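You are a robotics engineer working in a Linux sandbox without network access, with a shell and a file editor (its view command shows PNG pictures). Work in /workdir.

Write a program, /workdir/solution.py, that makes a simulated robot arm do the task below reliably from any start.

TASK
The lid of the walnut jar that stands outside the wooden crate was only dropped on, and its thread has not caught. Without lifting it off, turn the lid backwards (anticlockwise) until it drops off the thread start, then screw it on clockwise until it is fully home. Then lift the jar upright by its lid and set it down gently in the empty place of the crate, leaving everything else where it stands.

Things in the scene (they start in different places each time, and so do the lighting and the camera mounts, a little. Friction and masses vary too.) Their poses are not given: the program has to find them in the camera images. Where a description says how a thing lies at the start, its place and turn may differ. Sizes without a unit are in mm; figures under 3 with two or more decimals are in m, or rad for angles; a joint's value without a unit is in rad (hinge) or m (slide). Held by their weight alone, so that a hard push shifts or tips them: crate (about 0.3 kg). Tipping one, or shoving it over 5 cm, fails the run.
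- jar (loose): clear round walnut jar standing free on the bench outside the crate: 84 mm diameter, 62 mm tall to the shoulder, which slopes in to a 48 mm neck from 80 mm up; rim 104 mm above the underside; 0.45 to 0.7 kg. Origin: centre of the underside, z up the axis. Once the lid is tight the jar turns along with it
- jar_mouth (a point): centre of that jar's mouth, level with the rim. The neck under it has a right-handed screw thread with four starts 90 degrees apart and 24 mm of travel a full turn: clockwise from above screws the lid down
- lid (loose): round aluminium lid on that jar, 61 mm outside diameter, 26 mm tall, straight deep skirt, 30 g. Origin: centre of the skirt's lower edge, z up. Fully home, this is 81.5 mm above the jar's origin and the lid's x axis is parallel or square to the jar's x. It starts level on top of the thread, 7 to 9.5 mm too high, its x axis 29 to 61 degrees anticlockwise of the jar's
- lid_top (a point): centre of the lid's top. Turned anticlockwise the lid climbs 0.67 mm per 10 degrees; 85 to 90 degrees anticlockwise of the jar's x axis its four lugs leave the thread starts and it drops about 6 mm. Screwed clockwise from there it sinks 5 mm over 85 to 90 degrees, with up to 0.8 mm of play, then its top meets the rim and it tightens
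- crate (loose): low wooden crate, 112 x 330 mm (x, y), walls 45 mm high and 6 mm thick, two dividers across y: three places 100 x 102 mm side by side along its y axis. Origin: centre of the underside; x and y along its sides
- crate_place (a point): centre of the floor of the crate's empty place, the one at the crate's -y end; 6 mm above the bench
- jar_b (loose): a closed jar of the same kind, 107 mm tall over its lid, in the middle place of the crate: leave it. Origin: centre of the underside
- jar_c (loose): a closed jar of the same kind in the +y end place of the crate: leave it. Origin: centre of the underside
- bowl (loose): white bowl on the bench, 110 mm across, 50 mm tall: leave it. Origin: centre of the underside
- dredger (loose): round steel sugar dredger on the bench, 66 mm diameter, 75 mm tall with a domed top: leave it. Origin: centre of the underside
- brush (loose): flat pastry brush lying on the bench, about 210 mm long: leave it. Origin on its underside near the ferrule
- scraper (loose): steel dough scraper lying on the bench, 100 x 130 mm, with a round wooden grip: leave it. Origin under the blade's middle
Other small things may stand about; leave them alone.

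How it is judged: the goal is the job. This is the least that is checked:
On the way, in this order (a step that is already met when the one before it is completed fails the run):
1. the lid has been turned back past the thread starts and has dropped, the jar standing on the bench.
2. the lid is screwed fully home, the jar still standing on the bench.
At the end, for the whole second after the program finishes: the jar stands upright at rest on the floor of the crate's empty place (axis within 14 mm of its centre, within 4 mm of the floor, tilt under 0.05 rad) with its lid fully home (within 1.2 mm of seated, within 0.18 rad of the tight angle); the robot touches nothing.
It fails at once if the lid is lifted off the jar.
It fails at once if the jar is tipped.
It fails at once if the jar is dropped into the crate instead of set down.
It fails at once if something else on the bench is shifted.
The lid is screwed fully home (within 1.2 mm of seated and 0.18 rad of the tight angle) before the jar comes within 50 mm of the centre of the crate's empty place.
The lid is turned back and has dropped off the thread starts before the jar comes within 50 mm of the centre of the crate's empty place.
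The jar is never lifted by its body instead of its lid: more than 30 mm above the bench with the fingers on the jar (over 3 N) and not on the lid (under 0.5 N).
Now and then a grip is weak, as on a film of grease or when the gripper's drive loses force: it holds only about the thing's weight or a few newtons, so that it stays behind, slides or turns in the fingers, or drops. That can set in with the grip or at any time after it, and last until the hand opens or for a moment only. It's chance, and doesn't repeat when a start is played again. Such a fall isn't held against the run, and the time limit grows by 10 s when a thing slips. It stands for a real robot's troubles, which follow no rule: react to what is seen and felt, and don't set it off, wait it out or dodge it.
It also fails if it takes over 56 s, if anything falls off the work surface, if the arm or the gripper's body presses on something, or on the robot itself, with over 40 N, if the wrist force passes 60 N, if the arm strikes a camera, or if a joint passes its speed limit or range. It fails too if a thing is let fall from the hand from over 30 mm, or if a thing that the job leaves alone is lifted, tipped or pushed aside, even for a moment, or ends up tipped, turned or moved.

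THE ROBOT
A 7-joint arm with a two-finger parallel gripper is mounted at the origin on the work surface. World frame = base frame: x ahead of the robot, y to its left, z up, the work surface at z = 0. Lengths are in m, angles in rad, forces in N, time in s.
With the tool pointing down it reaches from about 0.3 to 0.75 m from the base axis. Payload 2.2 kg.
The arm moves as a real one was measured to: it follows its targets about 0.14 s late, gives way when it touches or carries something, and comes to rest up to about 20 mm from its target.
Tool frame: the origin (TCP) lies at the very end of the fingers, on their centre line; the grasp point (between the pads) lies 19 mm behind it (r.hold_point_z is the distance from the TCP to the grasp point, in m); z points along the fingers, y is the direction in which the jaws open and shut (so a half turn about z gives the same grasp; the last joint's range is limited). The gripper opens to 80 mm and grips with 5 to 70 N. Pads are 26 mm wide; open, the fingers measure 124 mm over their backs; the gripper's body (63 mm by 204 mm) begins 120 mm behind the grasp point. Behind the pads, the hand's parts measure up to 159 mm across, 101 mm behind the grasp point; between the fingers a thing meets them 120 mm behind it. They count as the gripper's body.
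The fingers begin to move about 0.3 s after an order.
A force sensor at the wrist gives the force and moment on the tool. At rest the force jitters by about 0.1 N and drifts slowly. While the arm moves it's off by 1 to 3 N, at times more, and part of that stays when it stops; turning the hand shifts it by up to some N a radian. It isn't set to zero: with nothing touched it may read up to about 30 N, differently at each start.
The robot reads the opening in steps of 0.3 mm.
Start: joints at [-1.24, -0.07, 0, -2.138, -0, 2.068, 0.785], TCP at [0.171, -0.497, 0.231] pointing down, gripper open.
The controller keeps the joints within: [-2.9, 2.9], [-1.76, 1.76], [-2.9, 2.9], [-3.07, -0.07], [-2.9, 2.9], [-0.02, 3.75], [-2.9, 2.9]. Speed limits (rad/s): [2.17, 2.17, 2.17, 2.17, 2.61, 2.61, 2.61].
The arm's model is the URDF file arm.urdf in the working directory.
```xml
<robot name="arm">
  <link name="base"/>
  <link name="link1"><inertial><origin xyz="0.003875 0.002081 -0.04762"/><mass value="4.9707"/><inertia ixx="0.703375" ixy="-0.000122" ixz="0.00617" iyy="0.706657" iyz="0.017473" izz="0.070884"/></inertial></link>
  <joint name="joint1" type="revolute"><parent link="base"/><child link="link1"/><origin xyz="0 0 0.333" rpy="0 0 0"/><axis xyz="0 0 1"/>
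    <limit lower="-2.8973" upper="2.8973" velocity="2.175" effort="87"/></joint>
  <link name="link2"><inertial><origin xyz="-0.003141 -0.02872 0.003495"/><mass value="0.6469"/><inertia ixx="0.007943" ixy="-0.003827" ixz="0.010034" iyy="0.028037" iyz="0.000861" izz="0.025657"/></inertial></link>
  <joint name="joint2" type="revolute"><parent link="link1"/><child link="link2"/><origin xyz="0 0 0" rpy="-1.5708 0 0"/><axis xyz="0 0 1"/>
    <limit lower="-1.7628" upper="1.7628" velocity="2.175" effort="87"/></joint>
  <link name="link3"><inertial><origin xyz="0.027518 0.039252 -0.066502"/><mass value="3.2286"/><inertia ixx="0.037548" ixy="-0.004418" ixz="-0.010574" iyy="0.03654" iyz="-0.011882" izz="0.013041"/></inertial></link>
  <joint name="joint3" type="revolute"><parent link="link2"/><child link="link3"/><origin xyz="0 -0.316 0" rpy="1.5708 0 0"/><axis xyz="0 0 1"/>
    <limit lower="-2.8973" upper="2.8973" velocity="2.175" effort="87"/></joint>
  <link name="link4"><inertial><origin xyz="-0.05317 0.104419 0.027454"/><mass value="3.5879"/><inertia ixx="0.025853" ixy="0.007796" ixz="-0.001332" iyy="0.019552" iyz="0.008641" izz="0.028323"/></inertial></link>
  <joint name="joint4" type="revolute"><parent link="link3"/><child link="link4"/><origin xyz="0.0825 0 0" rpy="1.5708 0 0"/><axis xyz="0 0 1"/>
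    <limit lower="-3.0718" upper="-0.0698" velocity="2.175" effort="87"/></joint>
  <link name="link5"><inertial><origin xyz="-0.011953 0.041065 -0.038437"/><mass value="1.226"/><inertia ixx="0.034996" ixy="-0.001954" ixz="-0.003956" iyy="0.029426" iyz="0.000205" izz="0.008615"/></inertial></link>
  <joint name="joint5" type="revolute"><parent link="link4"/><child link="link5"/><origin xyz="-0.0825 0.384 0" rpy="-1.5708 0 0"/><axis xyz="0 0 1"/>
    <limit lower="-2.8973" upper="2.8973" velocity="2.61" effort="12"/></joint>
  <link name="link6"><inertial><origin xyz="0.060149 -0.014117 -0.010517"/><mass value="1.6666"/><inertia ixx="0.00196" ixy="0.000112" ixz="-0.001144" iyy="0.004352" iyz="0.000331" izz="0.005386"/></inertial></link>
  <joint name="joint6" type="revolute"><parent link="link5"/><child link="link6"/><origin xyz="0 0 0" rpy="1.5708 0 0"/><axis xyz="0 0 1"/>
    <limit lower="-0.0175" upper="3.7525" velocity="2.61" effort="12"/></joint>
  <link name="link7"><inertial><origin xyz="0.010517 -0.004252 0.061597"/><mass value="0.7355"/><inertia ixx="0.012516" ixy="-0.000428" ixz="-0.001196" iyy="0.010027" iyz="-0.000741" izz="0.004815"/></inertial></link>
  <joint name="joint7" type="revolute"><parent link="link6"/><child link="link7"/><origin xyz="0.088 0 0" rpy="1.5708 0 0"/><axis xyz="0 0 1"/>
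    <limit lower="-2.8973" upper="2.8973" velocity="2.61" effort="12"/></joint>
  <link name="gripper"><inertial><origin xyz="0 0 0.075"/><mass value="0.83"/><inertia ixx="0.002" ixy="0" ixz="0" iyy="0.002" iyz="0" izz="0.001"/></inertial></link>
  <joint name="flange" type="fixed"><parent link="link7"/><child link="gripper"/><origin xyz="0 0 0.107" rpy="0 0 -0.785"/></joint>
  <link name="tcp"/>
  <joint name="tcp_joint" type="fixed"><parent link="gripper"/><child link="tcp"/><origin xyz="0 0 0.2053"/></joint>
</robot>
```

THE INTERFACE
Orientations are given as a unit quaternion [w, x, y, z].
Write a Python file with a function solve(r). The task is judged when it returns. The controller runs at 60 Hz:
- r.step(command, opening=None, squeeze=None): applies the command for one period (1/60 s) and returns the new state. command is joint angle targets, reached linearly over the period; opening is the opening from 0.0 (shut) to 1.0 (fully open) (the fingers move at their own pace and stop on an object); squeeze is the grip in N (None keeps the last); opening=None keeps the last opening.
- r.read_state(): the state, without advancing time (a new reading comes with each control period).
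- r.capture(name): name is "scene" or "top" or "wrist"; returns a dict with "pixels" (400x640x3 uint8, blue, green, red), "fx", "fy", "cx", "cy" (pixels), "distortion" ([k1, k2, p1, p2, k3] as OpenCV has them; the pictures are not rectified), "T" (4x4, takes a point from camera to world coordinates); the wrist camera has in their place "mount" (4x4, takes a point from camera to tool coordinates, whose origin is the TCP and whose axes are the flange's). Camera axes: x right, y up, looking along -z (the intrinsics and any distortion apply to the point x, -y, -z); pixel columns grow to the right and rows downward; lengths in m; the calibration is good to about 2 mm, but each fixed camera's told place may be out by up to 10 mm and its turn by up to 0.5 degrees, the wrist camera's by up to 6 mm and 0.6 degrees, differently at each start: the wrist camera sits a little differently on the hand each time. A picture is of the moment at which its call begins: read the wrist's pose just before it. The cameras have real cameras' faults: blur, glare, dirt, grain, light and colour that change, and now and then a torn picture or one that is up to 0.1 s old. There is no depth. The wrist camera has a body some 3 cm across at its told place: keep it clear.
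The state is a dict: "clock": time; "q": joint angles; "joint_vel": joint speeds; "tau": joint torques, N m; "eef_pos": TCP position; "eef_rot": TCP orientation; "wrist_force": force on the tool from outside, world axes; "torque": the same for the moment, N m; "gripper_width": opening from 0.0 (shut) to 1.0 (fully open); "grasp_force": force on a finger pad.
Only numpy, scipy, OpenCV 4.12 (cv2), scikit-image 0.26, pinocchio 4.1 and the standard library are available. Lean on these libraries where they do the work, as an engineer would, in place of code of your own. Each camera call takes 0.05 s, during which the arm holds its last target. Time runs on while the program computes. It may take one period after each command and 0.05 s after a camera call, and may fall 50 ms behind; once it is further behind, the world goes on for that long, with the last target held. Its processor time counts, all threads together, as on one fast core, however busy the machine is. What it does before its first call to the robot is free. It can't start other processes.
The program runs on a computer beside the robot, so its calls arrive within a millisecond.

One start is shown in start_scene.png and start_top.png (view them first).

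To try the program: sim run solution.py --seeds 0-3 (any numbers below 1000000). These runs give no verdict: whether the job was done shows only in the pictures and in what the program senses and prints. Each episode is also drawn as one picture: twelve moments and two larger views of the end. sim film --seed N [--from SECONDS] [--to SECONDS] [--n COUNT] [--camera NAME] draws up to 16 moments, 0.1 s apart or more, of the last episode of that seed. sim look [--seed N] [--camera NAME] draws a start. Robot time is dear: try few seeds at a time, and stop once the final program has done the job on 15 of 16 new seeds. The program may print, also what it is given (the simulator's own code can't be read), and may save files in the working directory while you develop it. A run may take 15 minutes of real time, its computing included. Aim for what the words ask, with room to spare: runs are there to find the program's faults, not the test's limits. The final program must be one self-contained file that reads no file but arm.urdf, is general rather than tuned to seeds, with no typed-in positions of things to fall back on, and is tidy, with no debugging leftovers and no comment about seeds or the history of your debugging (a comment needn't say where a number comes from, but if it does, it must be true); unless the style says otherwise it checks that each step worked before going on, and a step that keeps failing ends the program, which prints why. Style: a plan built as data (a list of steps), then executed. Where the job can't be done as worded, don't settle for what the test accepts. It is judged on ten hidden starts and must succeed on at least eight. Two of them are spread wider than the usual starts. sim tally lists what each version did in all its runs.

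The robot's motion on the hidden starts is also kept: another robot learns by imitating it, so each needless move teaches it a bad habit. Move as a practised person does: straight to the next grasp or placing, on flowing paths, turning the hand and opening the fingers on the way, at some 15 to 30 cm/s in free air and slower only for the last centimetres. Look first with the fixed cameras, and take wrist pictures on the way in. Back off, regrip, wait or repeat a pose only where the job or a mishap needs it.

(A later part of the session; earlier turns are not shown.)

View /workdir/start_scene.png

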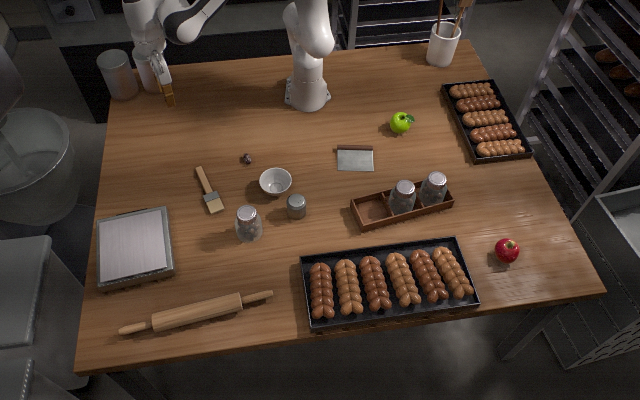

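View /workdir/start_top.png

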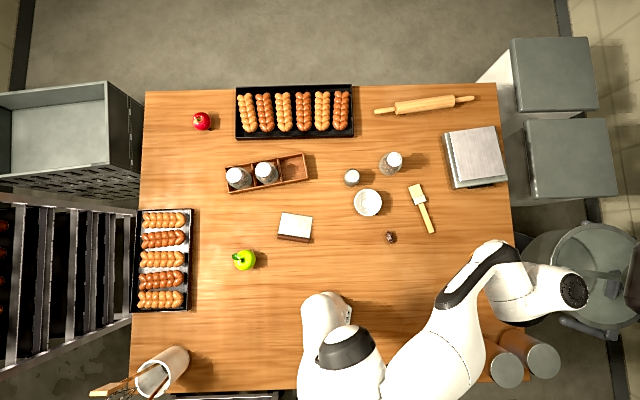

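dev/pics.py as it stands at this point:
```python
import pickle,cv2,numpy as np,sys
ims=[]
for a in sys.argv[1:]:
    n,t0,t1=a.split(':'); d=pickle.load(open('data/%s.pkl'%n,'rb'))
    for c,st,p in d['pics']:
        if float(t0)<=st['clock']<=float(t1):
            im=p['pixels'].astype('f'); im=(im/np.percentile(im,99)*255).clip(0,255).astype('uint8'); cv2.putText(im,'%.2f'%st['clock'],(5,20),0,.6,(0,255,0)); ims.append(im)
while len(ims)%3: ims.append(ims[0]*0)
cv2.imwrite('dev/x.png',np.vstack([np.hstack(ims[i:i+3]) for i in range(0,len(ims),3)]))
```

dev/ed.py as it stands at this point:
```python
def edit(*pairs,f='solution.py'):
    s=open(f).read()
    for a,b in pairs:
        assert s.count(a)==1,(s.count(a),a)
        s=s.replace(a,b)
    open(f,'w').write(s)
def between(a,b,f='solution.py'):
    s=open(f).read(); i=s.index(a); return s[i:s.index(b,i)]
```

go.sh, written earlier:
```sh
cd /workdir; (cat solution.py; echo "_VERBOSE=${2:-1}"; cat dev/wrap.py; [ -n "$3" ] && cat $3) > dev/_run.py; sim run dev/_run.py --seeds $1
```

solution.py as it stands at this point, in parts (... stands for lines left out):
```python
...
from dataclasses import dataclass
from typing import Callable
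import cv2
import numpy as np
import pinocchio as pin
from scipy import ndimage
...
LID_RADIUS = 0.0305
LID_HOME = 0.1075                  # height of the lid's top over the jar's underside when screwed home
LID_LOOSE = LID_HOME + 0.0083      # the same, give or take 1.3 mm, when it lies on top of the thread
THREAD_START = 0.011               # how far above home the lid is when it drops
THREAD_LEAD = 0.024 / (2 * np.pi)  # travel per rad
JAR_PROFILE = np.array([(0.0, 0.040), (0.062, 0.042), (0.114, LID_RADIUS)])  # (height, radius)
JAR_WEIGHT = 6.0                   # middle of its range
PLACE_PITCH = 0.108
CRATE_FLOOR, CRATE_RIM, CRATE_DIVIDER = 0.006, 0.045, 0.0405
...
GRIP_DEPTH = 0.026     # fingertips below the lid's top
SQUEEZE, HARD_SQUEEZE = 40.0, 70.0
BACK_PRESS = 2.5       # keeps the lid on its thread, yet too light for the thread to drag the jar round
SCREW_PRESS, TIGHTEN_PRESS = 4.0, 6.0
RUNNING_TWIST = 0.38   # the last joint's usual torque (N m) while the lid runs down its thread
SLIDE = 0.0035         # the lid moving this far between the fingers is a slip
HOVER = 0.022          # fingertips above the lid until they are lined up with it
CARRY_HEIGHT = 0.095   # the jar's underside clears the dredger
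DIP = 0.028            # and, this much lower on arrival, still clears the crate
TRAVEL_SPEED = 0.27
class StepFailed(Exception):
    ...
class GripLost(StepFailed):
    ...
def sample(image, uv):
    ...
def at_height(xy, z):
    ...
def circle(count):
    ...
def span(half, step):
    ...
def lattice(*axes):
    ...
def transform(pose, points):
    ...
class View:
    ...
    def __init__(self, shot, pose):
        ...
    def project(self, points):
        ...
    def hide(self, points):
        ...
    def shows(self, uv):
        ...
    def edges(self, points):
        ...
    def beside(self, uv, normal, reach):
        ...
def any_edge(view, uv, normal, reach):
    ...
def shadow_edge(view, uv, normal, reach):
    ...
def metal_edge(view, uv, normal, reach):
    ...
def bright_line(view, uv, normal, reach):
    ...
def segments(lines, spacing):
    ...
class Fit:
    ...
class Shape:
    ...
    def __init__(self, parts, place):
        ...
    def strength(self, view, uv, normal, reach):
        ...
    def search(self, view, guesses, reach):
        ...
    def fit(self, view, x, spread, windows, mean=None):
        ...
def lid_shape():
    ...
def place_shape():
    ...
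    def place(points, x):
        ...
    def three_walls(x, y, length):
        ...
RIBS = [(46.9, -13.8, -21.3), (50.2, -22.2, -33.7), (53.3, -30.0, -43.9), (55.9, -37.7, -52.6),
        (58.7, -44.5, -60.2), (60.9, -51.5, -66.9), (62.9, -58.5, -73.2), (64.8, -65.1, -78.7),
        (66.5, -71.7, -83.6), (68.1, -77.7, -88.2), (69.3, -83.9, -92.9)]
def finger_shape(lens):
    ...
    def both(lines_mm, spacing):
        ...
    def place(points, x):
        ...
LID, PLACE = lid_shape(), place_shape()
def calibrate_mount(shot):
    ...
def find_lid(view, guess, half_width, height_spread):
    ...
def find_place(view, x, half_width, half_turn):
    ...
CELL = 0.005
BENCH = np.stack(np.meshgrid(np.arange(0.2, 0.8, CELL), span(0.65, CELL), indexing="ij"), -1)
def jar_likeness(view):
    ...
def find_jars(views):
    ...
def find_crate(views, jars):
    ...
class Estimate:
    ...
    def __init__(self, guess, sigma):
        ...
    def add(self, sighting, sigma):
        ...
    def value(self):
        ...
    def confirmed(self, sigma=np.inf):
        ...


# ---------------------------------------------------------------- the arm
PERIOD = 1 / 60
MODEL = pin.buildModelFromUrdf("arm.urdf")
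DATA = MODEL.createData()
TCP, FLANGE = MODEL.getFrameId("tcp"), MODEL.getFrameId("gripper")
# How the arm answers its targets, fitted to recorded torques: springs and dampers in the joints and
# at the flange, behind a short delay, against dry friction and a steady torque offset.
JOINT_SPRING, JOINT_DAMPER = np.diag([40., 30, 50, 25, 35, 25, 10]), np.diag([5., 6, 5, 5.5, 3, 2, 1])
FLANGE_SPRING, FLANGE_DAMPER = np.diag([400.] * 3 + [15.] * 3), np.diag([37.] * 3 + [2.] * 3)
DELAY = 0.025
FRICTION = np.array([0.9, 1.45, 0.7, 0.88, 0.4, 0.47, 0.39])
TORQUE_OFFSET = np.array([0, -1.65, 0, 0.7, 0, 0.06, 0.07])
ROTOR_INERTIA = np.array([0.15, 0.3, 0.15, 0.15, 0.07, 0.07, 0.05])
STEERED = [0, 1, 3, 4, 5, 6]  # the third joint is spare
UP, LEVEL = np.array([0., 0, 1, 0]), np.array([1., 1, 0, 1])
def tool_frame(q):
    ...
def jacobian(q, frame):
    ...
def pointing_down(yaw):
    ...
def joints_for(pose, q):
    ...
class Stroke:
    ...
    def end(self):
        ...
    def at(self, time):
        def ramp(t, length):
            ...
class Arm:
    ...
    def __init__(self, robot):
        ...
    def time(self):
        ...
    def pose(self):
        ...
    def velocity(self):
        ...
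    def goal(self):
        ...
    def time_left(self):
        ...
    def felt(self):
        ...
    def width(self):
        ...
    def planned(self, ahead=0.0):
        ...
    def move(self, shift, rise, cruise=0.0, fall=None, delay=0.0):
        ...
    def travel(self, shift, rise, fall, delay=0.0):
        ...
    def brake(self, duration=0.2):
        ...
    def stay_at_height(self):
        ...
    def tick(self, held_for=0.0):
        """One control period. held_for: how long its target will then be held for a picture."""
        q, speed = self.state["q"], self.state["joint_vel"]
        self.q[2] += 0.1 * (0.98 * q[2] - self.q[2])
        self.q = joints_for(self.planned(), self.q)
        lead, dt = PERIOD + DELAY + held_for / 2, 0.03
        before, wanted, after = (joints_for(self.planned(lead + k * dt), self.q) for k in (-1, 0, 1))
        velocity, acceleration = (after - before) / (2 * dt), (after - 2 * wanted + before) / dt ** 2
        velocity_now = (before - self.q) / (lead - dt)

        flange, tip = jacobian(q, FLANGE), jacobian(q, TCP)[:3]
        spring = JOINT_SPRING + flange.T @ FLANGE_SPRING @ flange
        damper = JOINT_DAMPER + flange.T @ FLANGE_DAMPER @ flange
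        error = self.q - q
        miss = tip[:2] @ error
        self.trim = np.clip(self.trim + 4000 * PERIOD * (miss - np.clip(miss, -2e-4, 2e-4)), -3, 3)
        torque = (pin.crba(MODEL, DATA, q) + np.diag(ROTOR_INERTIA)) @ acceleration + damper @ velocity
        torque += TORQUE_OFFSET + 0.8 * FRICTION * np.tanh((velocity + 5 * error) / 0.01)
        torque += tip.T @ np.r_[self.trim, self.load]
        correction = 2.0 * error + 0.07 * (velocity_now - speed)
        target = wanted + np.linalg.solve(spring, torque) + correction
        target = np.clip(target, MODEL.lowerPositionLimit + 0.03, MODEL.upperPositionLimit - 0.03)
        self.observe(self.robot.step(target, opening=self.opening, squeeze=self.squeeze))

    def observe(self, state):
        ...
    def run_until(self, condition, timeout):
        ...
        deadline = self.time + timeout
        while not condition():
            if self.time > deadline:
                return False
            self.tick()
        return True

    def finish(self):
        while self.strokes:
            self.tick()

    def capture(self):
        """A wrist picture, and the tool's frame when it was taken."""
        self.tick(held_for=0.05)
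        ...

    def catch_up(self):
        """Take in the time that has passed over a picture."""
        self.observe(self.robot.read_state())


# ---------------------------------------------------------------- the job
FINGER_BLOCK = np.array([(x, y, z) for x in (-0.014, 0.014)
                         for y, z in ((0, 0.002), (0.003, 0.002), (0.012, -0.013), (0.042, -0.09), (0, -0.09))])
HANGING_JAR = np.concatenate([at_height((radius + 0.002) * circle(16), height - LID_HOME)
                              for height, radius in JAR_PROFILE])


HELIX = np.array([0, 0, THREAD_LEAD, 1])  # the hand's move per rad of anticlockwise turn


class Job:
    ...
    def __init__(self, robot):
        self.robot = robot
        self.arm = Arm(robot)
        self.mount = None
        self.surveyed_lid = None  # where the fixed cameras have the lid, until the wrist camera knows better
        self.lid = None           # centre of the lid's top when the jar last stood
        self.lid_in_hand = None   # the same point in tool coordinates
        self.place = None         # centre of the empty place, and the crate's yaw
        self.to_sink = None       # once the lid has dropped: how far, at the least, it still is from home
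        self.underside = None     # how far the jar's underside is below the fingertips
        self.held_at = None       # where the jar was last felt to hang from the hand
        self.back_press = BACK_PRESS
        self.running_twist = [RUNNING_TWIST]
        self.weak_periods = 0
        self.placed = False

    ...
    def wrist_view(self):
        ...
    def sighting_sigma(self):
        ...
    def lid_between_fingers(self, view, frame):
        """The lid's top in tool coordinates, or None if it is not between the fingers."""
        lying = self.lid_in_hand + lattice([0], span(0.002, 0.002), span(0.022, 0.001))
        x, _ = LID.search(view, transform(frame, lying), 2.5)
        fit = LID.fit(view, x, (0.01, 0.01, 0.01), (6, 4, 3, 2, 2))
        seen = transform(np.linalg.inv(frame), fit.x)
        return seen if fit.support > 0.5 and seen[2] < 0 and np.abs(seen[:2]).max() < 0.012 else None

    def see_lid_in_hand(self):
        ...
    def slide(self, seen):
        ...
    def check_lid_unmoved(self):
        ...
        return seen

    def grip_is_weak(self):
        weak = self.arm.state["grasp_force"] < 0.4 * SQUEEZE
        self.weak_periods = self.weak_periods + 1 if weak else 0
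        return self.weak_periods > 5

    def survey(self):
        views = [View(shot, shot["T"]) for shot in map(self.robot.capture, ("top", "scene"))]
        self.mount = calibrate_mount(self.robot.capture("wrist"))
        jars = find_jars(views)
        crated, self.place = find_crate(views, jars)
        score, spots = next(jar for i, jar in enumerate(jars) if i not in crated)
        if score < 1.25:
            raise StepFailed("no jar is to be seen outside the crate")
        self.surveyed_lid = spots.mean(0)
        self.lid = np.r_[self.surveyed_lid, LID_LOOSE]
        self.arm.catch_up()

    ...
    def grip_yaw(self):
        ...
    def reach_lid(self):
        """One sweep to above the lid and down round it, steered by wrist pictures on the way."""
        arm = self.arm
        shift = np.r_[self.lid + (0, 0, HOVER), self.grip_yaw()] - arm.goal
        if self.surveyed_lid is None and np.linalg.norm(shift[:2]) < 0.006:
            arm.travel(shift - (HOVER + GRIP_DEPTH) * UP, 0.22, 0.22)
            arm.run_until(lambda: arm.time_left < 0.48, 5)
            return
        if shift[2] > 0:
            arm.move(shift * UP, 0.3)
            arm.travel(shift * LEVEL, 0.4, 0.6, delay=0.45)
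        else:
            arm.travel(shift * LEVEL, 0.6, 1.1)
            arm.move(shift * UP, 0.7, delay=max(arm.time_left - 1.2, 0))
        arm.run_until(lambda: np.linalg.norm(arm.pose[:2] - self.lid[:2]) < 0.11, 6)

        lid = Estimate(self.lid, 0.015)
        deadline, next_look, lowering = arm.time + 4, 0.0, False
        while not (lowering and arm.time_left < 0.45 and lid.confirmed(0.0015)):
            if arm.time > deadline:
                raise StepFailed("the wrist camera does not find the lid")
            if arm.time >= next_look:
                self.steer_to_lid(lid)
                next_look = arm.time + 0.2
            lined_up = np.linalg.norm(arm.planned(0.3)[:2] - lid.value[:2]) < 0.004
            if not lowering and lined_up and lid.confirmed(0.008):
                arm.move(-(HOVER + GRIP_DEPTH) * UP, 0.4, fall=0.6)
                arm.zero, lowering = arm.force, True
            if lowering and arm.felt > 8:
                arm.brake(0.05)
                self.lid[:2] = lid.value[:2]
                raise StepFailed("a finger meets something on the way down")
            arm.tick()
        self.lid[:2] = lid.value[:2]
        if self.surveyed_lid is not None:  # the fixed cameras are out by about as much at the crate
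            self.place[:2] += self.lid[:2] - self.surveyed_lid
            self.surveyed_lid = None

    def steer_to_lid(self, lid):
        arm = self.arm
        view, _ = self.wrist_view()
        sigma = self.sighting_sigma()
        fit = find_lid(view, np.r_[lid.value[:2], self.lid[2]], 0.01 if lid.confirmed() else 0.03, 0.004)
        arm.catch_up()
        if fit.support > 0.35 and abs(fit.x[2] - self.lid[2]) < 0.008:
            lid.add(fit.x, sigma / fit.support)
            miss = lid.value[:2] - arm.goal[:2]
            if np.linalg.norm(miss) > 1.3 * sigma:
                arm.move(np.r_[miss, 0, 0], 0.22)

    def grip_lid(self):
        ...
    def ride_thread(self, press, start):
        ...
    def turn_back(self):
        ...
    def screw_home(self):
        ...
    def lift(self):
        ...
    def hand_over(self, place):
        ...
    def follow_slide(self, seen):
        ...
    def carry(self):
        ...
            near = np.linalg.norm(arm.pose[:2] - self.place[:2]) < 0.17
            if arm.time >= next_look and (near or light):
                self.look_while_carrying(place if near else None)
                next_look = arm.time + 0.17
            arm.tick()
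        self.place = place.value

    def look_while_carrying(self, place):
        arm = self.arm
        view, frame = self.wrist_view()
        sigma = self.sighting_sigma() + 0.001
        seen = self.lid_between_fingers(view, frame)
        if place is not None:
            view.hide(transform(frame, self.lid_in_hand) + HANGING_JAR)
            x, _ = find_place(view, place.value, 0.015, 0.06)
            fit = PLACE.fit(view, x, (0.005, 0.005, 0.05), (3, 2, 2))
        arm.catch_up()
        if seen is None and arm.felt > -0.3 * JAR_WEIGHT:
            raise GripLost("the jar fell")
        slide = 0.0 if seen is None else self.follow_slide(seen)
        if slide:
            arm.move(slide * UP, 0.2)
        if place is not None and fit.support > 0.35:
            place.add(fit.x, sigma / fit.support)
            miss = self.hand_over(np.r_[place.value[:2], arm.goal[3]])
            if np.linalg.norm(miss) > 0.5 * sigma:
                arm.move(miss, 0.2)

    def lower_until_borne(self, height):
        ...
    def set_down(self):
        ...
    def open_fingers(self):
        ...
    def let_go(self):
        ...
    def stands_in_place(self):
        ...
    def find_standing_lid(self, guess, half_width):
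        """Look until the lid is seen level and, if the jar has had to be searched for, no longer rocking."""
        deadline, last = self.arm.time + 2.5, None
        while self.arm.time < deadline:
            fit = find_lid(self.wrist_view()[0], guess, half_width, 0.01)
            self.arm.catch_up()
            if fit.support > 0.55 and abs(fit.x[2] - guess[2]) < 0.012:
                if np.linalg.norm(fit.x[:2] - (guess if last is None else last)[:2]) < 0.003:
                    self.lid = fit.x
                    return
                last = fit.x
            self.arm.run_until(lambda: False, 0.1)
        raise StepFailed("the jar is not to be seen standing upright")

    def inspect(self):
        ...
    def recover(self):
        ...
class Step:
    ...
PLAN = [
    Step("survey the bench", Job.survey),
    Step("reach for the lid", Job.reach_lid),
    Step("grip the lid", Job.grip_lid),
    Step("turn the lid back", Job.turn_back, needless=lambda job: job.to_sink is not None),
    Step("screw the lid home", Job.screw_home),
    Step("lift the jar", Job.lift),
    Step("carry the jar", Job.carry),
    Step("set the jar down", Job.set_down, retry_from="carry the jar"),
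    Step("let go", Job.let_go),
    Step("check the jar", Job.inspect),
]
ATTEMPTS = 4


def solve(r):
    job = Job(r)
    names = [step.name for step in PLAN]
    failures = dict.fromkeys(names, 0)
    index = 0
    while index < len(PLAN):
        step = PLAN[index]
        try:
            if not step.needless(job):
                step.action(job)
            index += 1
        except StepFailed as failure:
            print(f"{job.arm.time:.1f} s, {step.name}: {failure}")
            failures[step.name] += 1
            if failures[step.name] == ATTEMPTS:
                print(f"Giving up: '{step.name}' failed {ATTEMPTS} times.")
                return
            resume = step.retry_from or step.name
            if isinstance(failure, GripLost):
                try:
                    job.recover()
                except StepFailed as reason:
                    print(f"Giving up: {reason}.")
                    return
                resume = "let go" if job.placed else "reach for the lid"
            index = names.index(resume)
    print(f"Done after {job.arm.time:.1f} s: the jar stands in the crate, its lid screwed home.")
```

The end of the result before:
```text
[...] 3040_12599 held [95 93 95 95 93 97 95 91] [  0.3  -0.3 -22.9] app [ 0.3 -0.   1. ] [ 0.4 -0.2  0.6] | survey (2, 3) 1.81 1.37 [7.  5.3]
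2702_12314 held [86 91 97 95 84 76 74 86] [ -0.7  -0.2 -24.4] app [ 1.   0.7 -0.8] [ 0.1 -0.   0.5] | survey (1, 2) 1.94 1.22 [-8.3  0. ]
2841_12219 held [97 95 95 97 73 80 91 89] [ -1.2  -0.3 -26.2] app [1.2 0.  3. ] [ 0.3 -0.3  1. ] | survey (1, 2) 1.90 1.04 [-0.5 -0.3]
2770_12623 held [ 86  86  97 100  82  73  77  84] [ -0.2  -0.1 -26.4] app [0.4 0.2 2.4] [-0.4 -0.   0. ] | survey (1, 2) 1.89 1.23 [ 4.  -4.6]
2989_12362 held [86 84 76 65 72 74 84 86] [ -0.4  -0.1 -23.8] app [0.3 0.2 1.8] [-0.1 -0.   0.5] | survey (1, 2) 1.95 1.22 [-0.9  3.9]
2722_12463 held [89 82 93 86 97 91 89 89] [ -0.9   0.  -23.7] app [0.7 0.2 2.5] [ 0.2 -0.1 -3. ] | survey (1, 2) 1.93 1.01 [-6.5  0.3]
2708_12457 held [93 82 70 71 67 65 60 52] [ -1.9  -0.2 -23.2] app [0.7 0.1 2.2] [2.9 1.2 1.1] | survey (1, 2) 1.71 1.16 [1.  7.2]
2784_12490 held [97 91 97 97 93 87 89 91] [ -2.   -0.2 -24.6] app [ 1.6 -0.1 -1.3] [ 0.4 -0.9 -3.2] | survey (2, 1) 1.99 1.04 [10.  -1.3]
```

```bash
cd /workdir; python3 dev/pics.py run_2708_12457:0.2:4.0 run_2744_12378:8:9.1; python3 -c "
import pickle
for n in ('run_2708_12457','run_2784_12490'): print('\n'.join(e[:100] for e in pickle.load(open('data/%s.pkl'%n,'rb'))['ev'][:11]))"
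```

View /workdir/dev/x.png

```text
0.00    fit fingers [ 3.1 -4.1  1.   4.1  5.8 -3. ] 0.80 v [ 1.  -0.5  0.1]
0.24 == survey lid [424.6  -2.6 115.8] inhand None place [507.6 141.5  22.9] z [230.5] yaw -71 tosin
2.26    fit lid [425.2  -3.8 115.3] 0.45 v [120.  221.6 -35.9]
2.52    fit lid [425.2  -9.1 120.4] 0.48 v [  77.7  158.2 -108.8]
2.81    fit lid [425.7  -7.8 118.7] 0.78 v [  31.8   64.4 -128.4]
3.08    fit lid [424.9  -8.7 116. ] 0.67 v [   6.6   -9.4 -105.9]
3.34    fit lid [426.9  -7.5 114.6] 0.59 v [ -1.1  -2.8 -98.8]
3.44 == reach_lid lid [426.   -8.  115.8] inhand None place [509.1 136.1  22.9] z [105.9] yaw 34 tos
4.03    fit lid [424.1  -8.7 113.8] 0.72 v [-0.2  1.4 -0.3]
4.08 == grip_lid lid [426.   -8.  115.8] inhand [ -2.   -0.3 -22.8] place [509.1 136.1  22.9] z [91.
5.62    fit lid [425.2  -9.4 113.1] 0.76 v [-1.5  0.9  2.9]
0.00    fit fingers [-1.   3.3  1.4 -4.8  4.2  2. ] 0.71 v [-1.  -0.2 -0.3]
0.31 == survey lid [ 505.1 -219.8  115.8] inhand None place [ 607.1   90.3 -114. ] z [230.5] yaw -71
1.88    fit lid [ 497.3 -215.4  116.9] 0.47 v [196.9 162.1 -34.3]
2.14    fit lid [ 497.1 -218.4  119.7] 0.50 v [ 138.1  113.7 -109. ]
2.41    fit lid [ 496.3 -219.2  117.7] 0.88 v [  27.1   54.8 -128. ]
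2.67    fit lid [ 496.3 -219.1  113.3] 0.77 v [   5.7    5.2 -109. ]
2.96    fit lid [ 494.5 -220.1  110.8] 0.77 v [  1.   -1.1 -97. ]
3.04 == reach_lid lid [ 496.3 -219.1  115.8] inhand None place [ 598.3   91.  -114. ] z [105.5] yaw 
3.62    fit lid [ 494.9 -219.   115.3] 0.91 v [-0.2  0.3 -0.6]
3.67 == grip_lid lid [ 496.3 -219.1  115.8] inhand [ -2.1  -0.3 -24.7] place [ 598.3   91.  -114. ] 
4.88    fit lid [ 495.5 -220.2  111.4] 0.77 v [ 4.3 -1.1  4.7]
```

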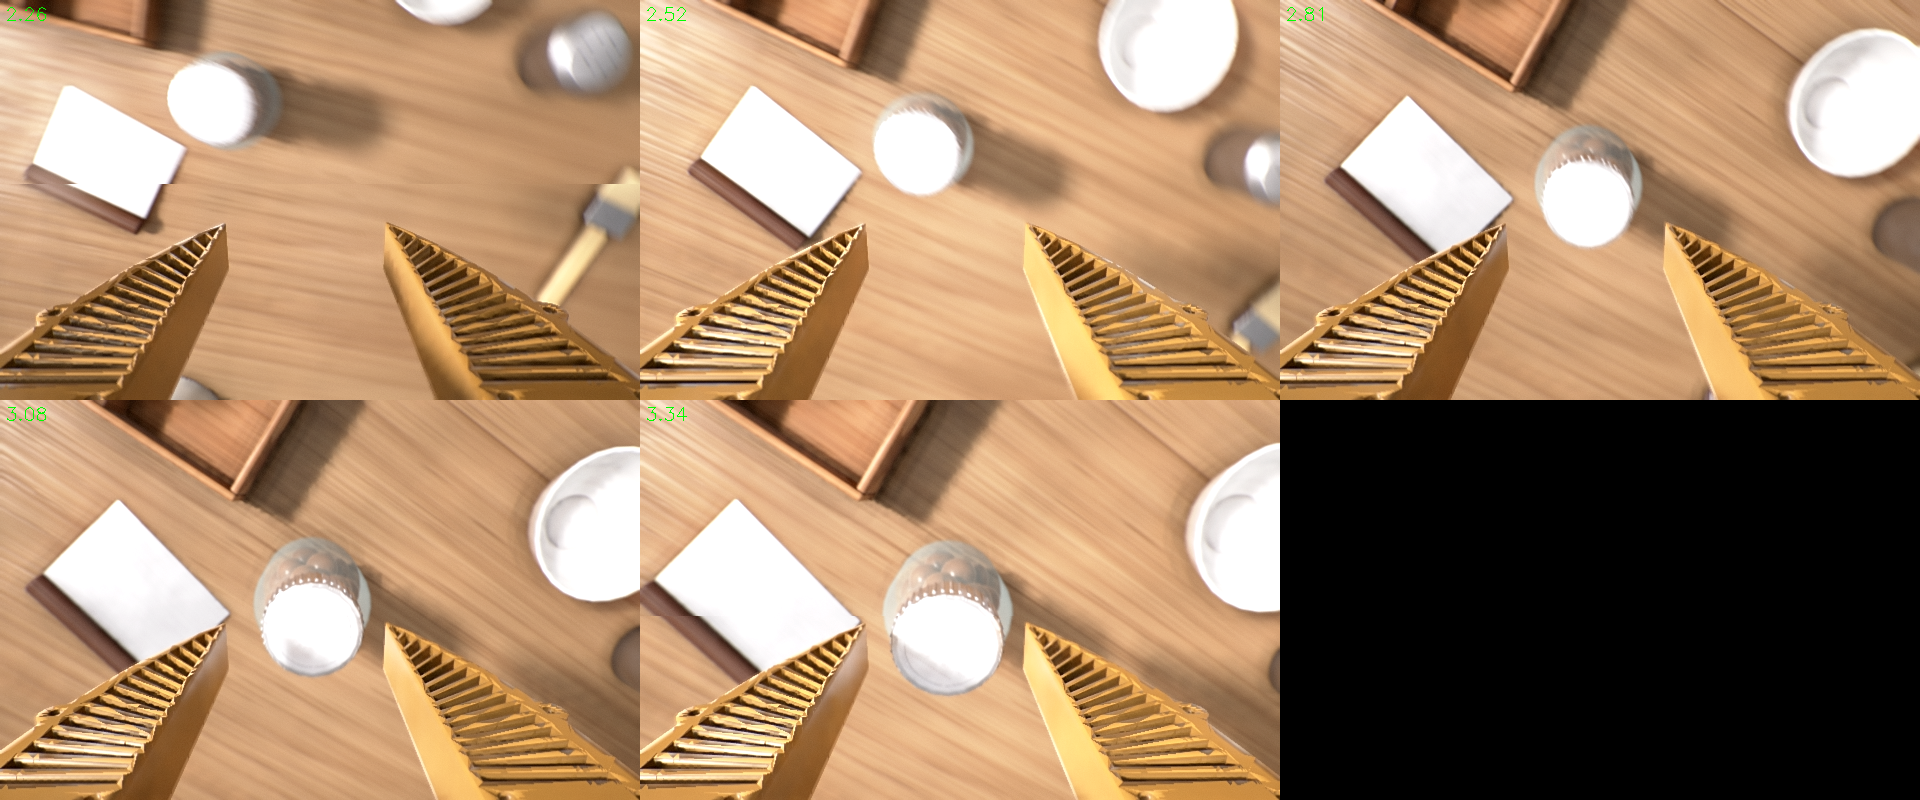

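```bash
cd /workdir; python3 -B - <<'E'
import sys; sys.path.insert(0,'dev')
from ed import *
edit(
("""        if self.surveyed_lid is None and np.linalg.norm(shift[:2]) < 0.006:
""","""        just_seen, self.lid_just_seen = self.lid_just_seen, False
        if just_seen and np.linalg.norm(shift[:2]) < 0.006:  # after a slip the fingers are still round it
"""),
("        self.lid_in_hand = None   #","        self.lid_just_seen = False\n        self.lid_in_hand = None   #"),
("the same point in tool coordinates","centre of the lid's top in tool coordinates"),
("                    self.lid = fit.x\n","                    self.lid, self.lid_just_seen = fit.x, True\n"),
("seen if fit.support > 0.5 and","seen if fit.support > 0.45 and"),
("""JAR_PROFILE])


HELIX""","""JAR_PROFILE])
HELIX"""),
("FINGER_BLOCK = np.array","# Hulls of what hides the scene from the wrist camera: a finger, from its pad, and a jar, from its lid's top.\nFINGER_BLOCK = np.array"),
("""# How the arm answers its targets, fitted to recorded torques: springs and dampers in the joints and
# at the flange, behind a short delay, against dry friction and a steady torque offset.""",
"""# An approximate model of how the arm answers its targets: springs and dampers in the joints and at
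# the flange, behind a short delay, against dry friction and a steady torque offset."""),
("        self.q[2] += 0.1 * (0.98 * q[2] - self.q[2])\n","        self.q[2] += 0.1 * (0.98 * q[2] - self.q[2])  # the spare joint may stay near where it sticks\n"),
("""            self.arm.run_until(lambda: False, 0.1)
""","""            self.arm.wait(0.1)
"""),
("""    def finish(self):
""","""    def wait(self, duration):
        self.run_until(lambda: False, duration)

    def finish(self):
"""),
("    def survey(self):\n",'    def survey(self):\n        """Find the free jar and the crate with the fixed cameras, and calibrate the wrist camera."""\n'),
("    def steer_to_lid(self, lid):\n",'    def steer_to_lid(self, lid):\n        """Add a sighting to the estimate of the lid, and bend the path towards it."""\n'),
("    def look_while_carrying(self, place):\n",'    def look_while_carrying(self, place):\n        """See that the jar still hangs as it did and, given an estimate of the place, improve on it."""\n'),
("def solve(r):\n",'def solve(r):\n    """Work through the plan. A failed step is tried again; after a slip the lid is taken anew."""\n'),
)
E
awk 'length>115' solution.py | wc -l; wc -l solution.py; sim run solution.py --seeds 100-107
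```

```text
0
1007 solution.py
seed 100: ran (14.07 s, 0.07 s of it while the program computed)
  peaks (forces smoothed over 0.04 s; joint_speed as a share of its limit): {'wrist_N': 7.41, 'joint_speed': 0.46}
  printed:
    Done after 12.8 s: the jar stands in the crate, its lid screwed home.
seed 101: ran (14.23 s, 0.15 s of it while the program computed)
  peaks (forces smoothed over 0.04 s; joint_speed as a share of its limit): {'wrist_N': 8.5, 'joint_speed': 0.46}
  printed:
    Done after 12.9 s: the jar stands in the crate, its lid screwed home.
seed 102: ran (14.76 s, 0.23 s of it while the program computed)
  peaks (forces smoothed over 0.04 s; joint_speed as a share of its limit): {'wrist_N': 7.13, 'joint_speed': 0.46}
  printed:
    Done after 13.5 s: the jar stands in the crate, its lid screwed home.
seed 103: ran (14.44 s, 0.24 s of it while the program computed)
  peaks (forces smoothed over 0.04 s; joint_speed as a share of its limit): {'wrist_N': 7.82, 'joint_speed': 0.46}
  printed:
    Done after 13.1 s: the jar stands in the crate, its lid screwed home.
seed 104: ran (14.11 s, 0.26 s of it while the program computed)
  peaks (forces smoothed over 0.04 s; joint_speed as a share of its limit): {'wrist_N': 8.37, 'joint_speed': 0.46}
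  printed:
    Done after 12.8 s: the jar stands in the crate, its lid screwed home.
seed 105: ran (14.29 s, 0.14 s of it while the program computed)
  peaks (forces smoothed over 0.04 s; joint_speed as a share of its limit): {'wrist_N': 6.8, 'joint_speed': 0.46}
  printed:
    Done after 13.0 s: the jar stands in the crate, its lid screwed home.
seed 106: ran (14.58 s, 0.33 s of it while the program computed)
  peaks (forces smoothed over 0.04 s; joint_speed as a share of its limit): {'wrist_N': 8.51, 'joint_speed': 0.46}
  printed:
    Done after 13.3 s: the jar stands in the crate, its lid screwed home.
seed 107: ran (14.84 s, 0.46 s of it while the program computed)
  peaks (forces smoothed over 0.04 s; joint_speed as a share of its limit): {'wrist_N': 8.3, 'joint_speed': 0.47}
  printed:
    Done after 13.5 s: the jar stands in the crate, its lid screwed home.
seed 100 drawn, picture: /workdir/pics/film_56_100.png
seed 101 drawn, picture: /workdir/pics/film_56_101.png
seed 102 drawn, picture: /workdir/pics/film_56_102.png
seed 103 drawn, picture: /workdir/pics/film_56_103.png
seed 104 drawn, picture: /workdir/pics/film_56_104.png
seed 105 drawn, picture: /workdir/pics/film_56_105.png
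seed 106 drawn, picture: /workdir/pics/film_56_106.png
seed 107 drawn, picture: /workdir/pics/film_56_107.png
8 run
```

```bash
cd /workdir; sim run solution.py --seeds 108-115
```

View /workdir/pics/film_56_102.png

```text
seed 108: ran (15.01 s, 0.31 s of it while the program computed)
  peaks (forces smoothed over 0.04 s; joint_speed as a share of its limit): {'wrist_N': 6.86, 'joint_speed': 0.46}
  printed:
    Done after 13.7 s: the jar stands in the crate, its lid screwed home.
seed 109: ran (14.94 s, 0.33 s of it while the program computed)
  peaks (forces smoothed over 0.04 s; joint_speed as a share of its limit): {'wrist_N': 7.06, 'joint_speed': 0.46}
  printed:
    Done after 13.6 s: the jar stands in the crate, its lid screwed home.
seed 110: ran (14.73 s, 0.37 s of it while the program computed)
  peaks (forces smoothed over 0.04 s; joint_speed as a share of its limit): {'wrist_N': 7.49, 'joint_speed': 0.46}
  printed:
    Done after 13.4 s: the jar stands in the crate, its lid screwed home.
seed 111: ran (14.83 s, 0.42 s of it while the program computed)
  peaks (forces smoothed over 0.04 s; joint_speed as a share of its limit): {'wrist_N': 6.91, 'joint_speed': 0.46}
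  printed:
    Done after 13.5 s: the jar stands in the crate, its lid screwed home.
seed 112: ran (14.61 s, 0.11 s of it while the program computed)
  peaks (forces smoothed over 0.04 s; joint_speed as a share of its limit): {'wrist_N': 8.15, 'joint_speed': 0.46}
  printed:
    Done after 13.3 s: the jar stands in the crate, its lid screwed home.
seed 113: ran (14.41 s, 0.92 s of it while the program computed)
  peaks (forces smoothed over 0.04 s; joint_speed as a share of its limit): {'wrist_N': 8.73, 'joint_speed': 0.46}
  printed:
    Done after 13.1 s: the jar stands in the crate, its lid screwed home.
seed 114: ran (14.27 s, 0.5 s of it while the program computed)
  peaks (forces smoothed over 0.04 s; joint_speed as a share of its limit): {'wrist_N': 8.73, 'joint_speed': 0.46}
  printed:
    Done after 13.0 s: the jar stands in the crate, its lid screwed home.
seed 115: ran (14.79 s, 0.51 s of it while the program computed)
  peaks (forces smoothed over 0.04 s; joint_speed as a share of its limit): {'wrist_N': 8.48, 'joint_speed': 0.46}
  printed:
    Done after 13.5 s: the jar stands in the crate, its lid screwed home.
seed 108 drawn, picture: /workdir/pics/film_64_108.png
seed 109 drawn, picture: /workdir/pics/film_64_109.png
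seed 110 drawn, picture: /workdir/pics/film_64_110.png
seed 111 drawn, picture: /workdir/pics/film_64_111.png
seed 112 drawn, picture: /workdir/pics/film_64_112.png
seed 113 drawn, picture: /workdir/pics/film_64_113.png
seed 114 drawn, picture: /workdir/pics/film_64_114.png
seed 115 drawn, picture: /workdir/pics/film_64_115.png
8 run
```

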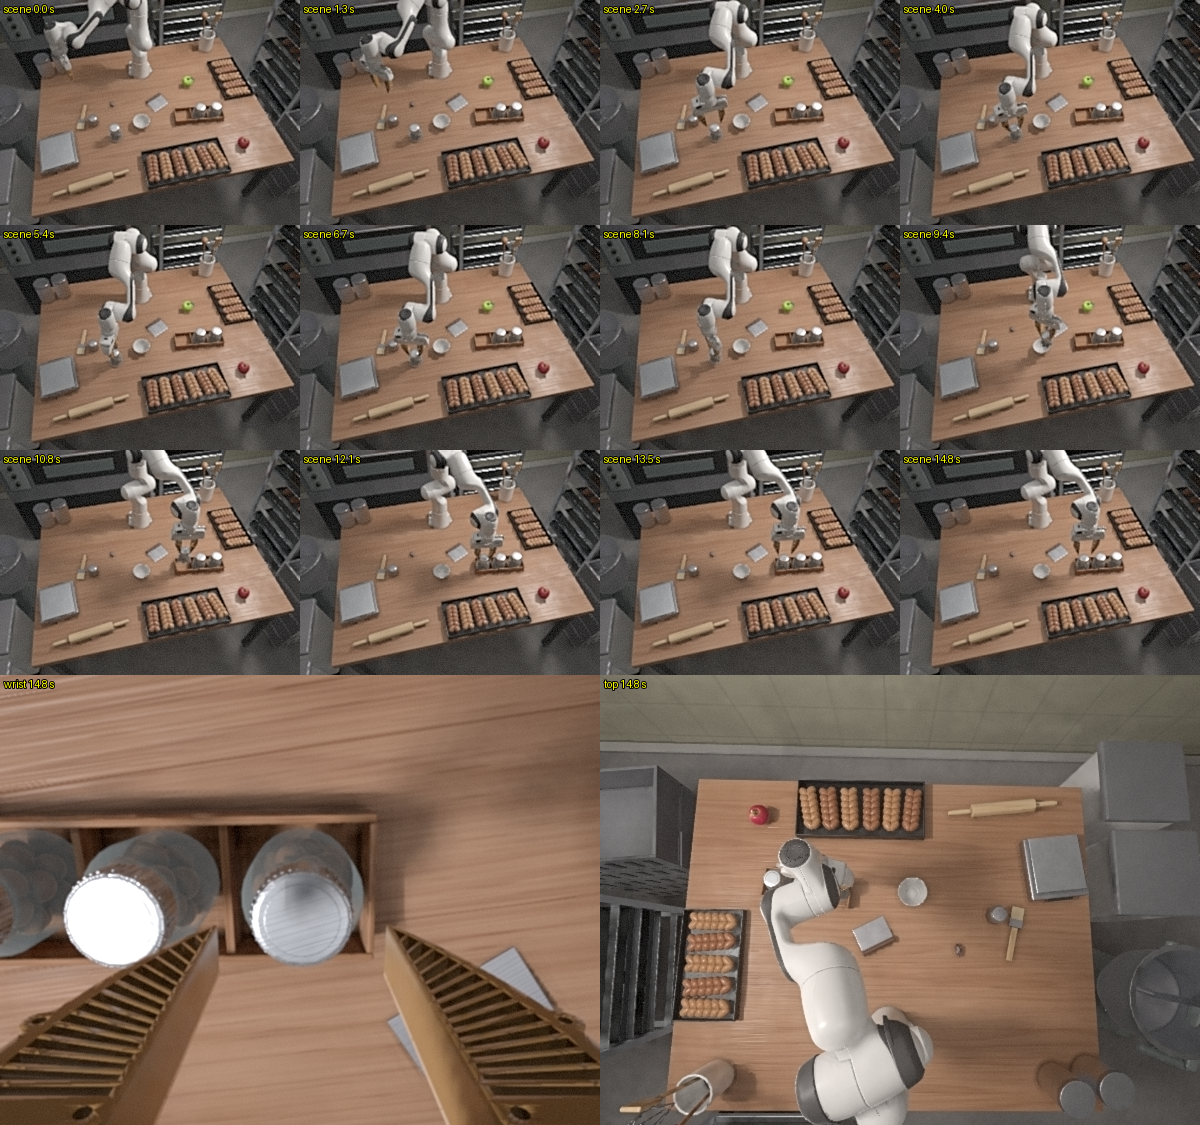

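```bash
cd /workdir; python3 - <<'E'
import cv2,glob,numpy as np,pickle
ims=[cv2.resize(cv2.imread(glob.glob('pics/film_*_%d.png'%s)[0])[760:1030,0:450],None,fx=1,fy=1) for s in range(100,116)]
top=np.vstack([np.hstack(ims[i:i+4]) for i in range(0,16,4)])
row=[]
for n in ('2702_12314','2841_12219','2989_12362'):
    P=[p for c,st,p in pickle.load(open('data/run_%s.pkl'%n,'rb'))['pics'] if c=='wrist' and st['grasp_force']>30]
    for p in (P[2],P[-1]):
        im=p['pixels'][135:285,240:390].astype('f'); row.append(cv2.resize((im/np.percentile(im,70)*190).clip(0,255).astype('uint8'),None,fx=2,fy=2,interpolation=cv2.INTER_CUBIC))
cv2.imwrite('dev/x.png',np.vstack([top,np.hstack(row)]))
E
bash dev/go.sh 1,3,5 0 dev/inject.py | grep -v "==\|run_\|drawn"; sim tally | tail -30; rm -rf __pycache__; grep -n "seed\|debug" solution.py
```

View /workdir/dev/x.png

```text
seed 1: ran (27.16 s, 0.42 s of it while the program computed)
  peaks (forces smoothed over 0.04 s; joint_speed as a share of its limit): {'wrist_N': 6.29, 'joint_speed': 0.54}
  printed:
    8.4 s, lift the jar: the jar stays behind
    13.6 s, reach for the lid: the wrist camera does not find the lid
    17.6 s, reach for the lid: the wrist camera does not find the lid
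    21.7 s, reach for the lid: the wrist camera does not find the lid
    25.8 s, reach for the lid: the wrist camera does not find the lid
    Giving up: 'reach for the lid' failed 4 times.
    8.43   FAILED lift the jar stays behind
    13.55   FAILED reach_lid the wrist camera does not find the lid
    17.63   FAILED reach_lid the wrist camera does not find the lid
    21.72   FAILED reach_lid the wrist camera does not find the lid
    25.80   FAILED reach_lid the wrist camera does not find the lid
seed 3: ran (17.99 s, 0.11 s of it while the program computed)
  peaks (forces smoothed over 0.04 s; joint_speed as a share of its limit): {'wrist_N': 7.94, 'joint_speed': 0.46}
  printed:
    5.0 s, turn the lid back: the lid did not land on the next thread
    6.5 s, turn the lid back: the grip went weak
    Done after 16.7 s: the jar stands in the crate, its lid screwed home.
    5.03   FAILED turn_back the lid did not land on the next thread
    6.46   FAILED turn_back the grip went weak
seed 5: ran (20.03 s, 0.23 s of it while the program computed)
  peaks (forces smoothed over 0.04 s; joint_speed as a share of its limit): {'wrist_N': 7.26, 'joint_speed': 0.46}
  printed:
    8.6 s, carry the jar: the jar fell
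    Done after 18.7 s: the jar stands in the crate, its lid screwed home.
    8.58   FAILED carry the jar fell
3 run
version 1, dev/grab.py: 12 runs, on seeds 0-11; peak wrist force 0 N, highest fall 0 mm, largest shift of a thing to be left alone 0 mm
version 2, dev/_run.py: 4 runs, on seeds 0-3; peak wrist force 1 N, highest fall 0 mm, largest shift of a thing to be left alone 0 mm
version 3, dev/_run.py: 2 runs, on seeds 0-1; peak wrist force 9 N, highest fall 0 mm, largest shift of a thing to be left alone 0 mm
version 4, dev/_run.py: 2 runs, on seeds 0-1; peak wrist force 9 N, highest fall 1 mm, largest shift of a thing to be left alone 0 mm
version 5, dev/_run.py: 4 runs, on seeds 2-5; peak wrist force 8 N, highest fall 1 mm, largest shift of a thing to be left alone 0 mm
version 6, dev/_run.py: 8 runs, on seeds 6-13; peak wrist force 9 N, highest fall 1 mm, largest shift of a thing to be left alone 0 mm
version 7, dev/_run.py: 6 runs, on seeds 0-5; peak wrist force 8 N, highest fall 72 mm, largest shift of a thing to be left alone 6 mm
version 8, dev/_run.py: 2 runs, on seeds 0,5; peak wrist force 9 N, highest fall 72 mm, largest shift of a thing to be left alone 8 mm
version 9, dev/_run.py: 8 runs, on seeds 20-27; peak wrist force 8 N, highest fall 0 mm, largest shift of a thing to be left alone 0 mm
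version 10, solution.py as it stands: 16 runs, on seeds 100-115; peak wrist force 9 N, highest fall 0 mm, largest shift of a thing to be left alone 0 mm
version 11, dev/_run.py: 3 runs, on seeds 1,3,5; peak wrist force 8 N, highest fall 57 mm, largest shift of a thing to be left alone 0 mm
```

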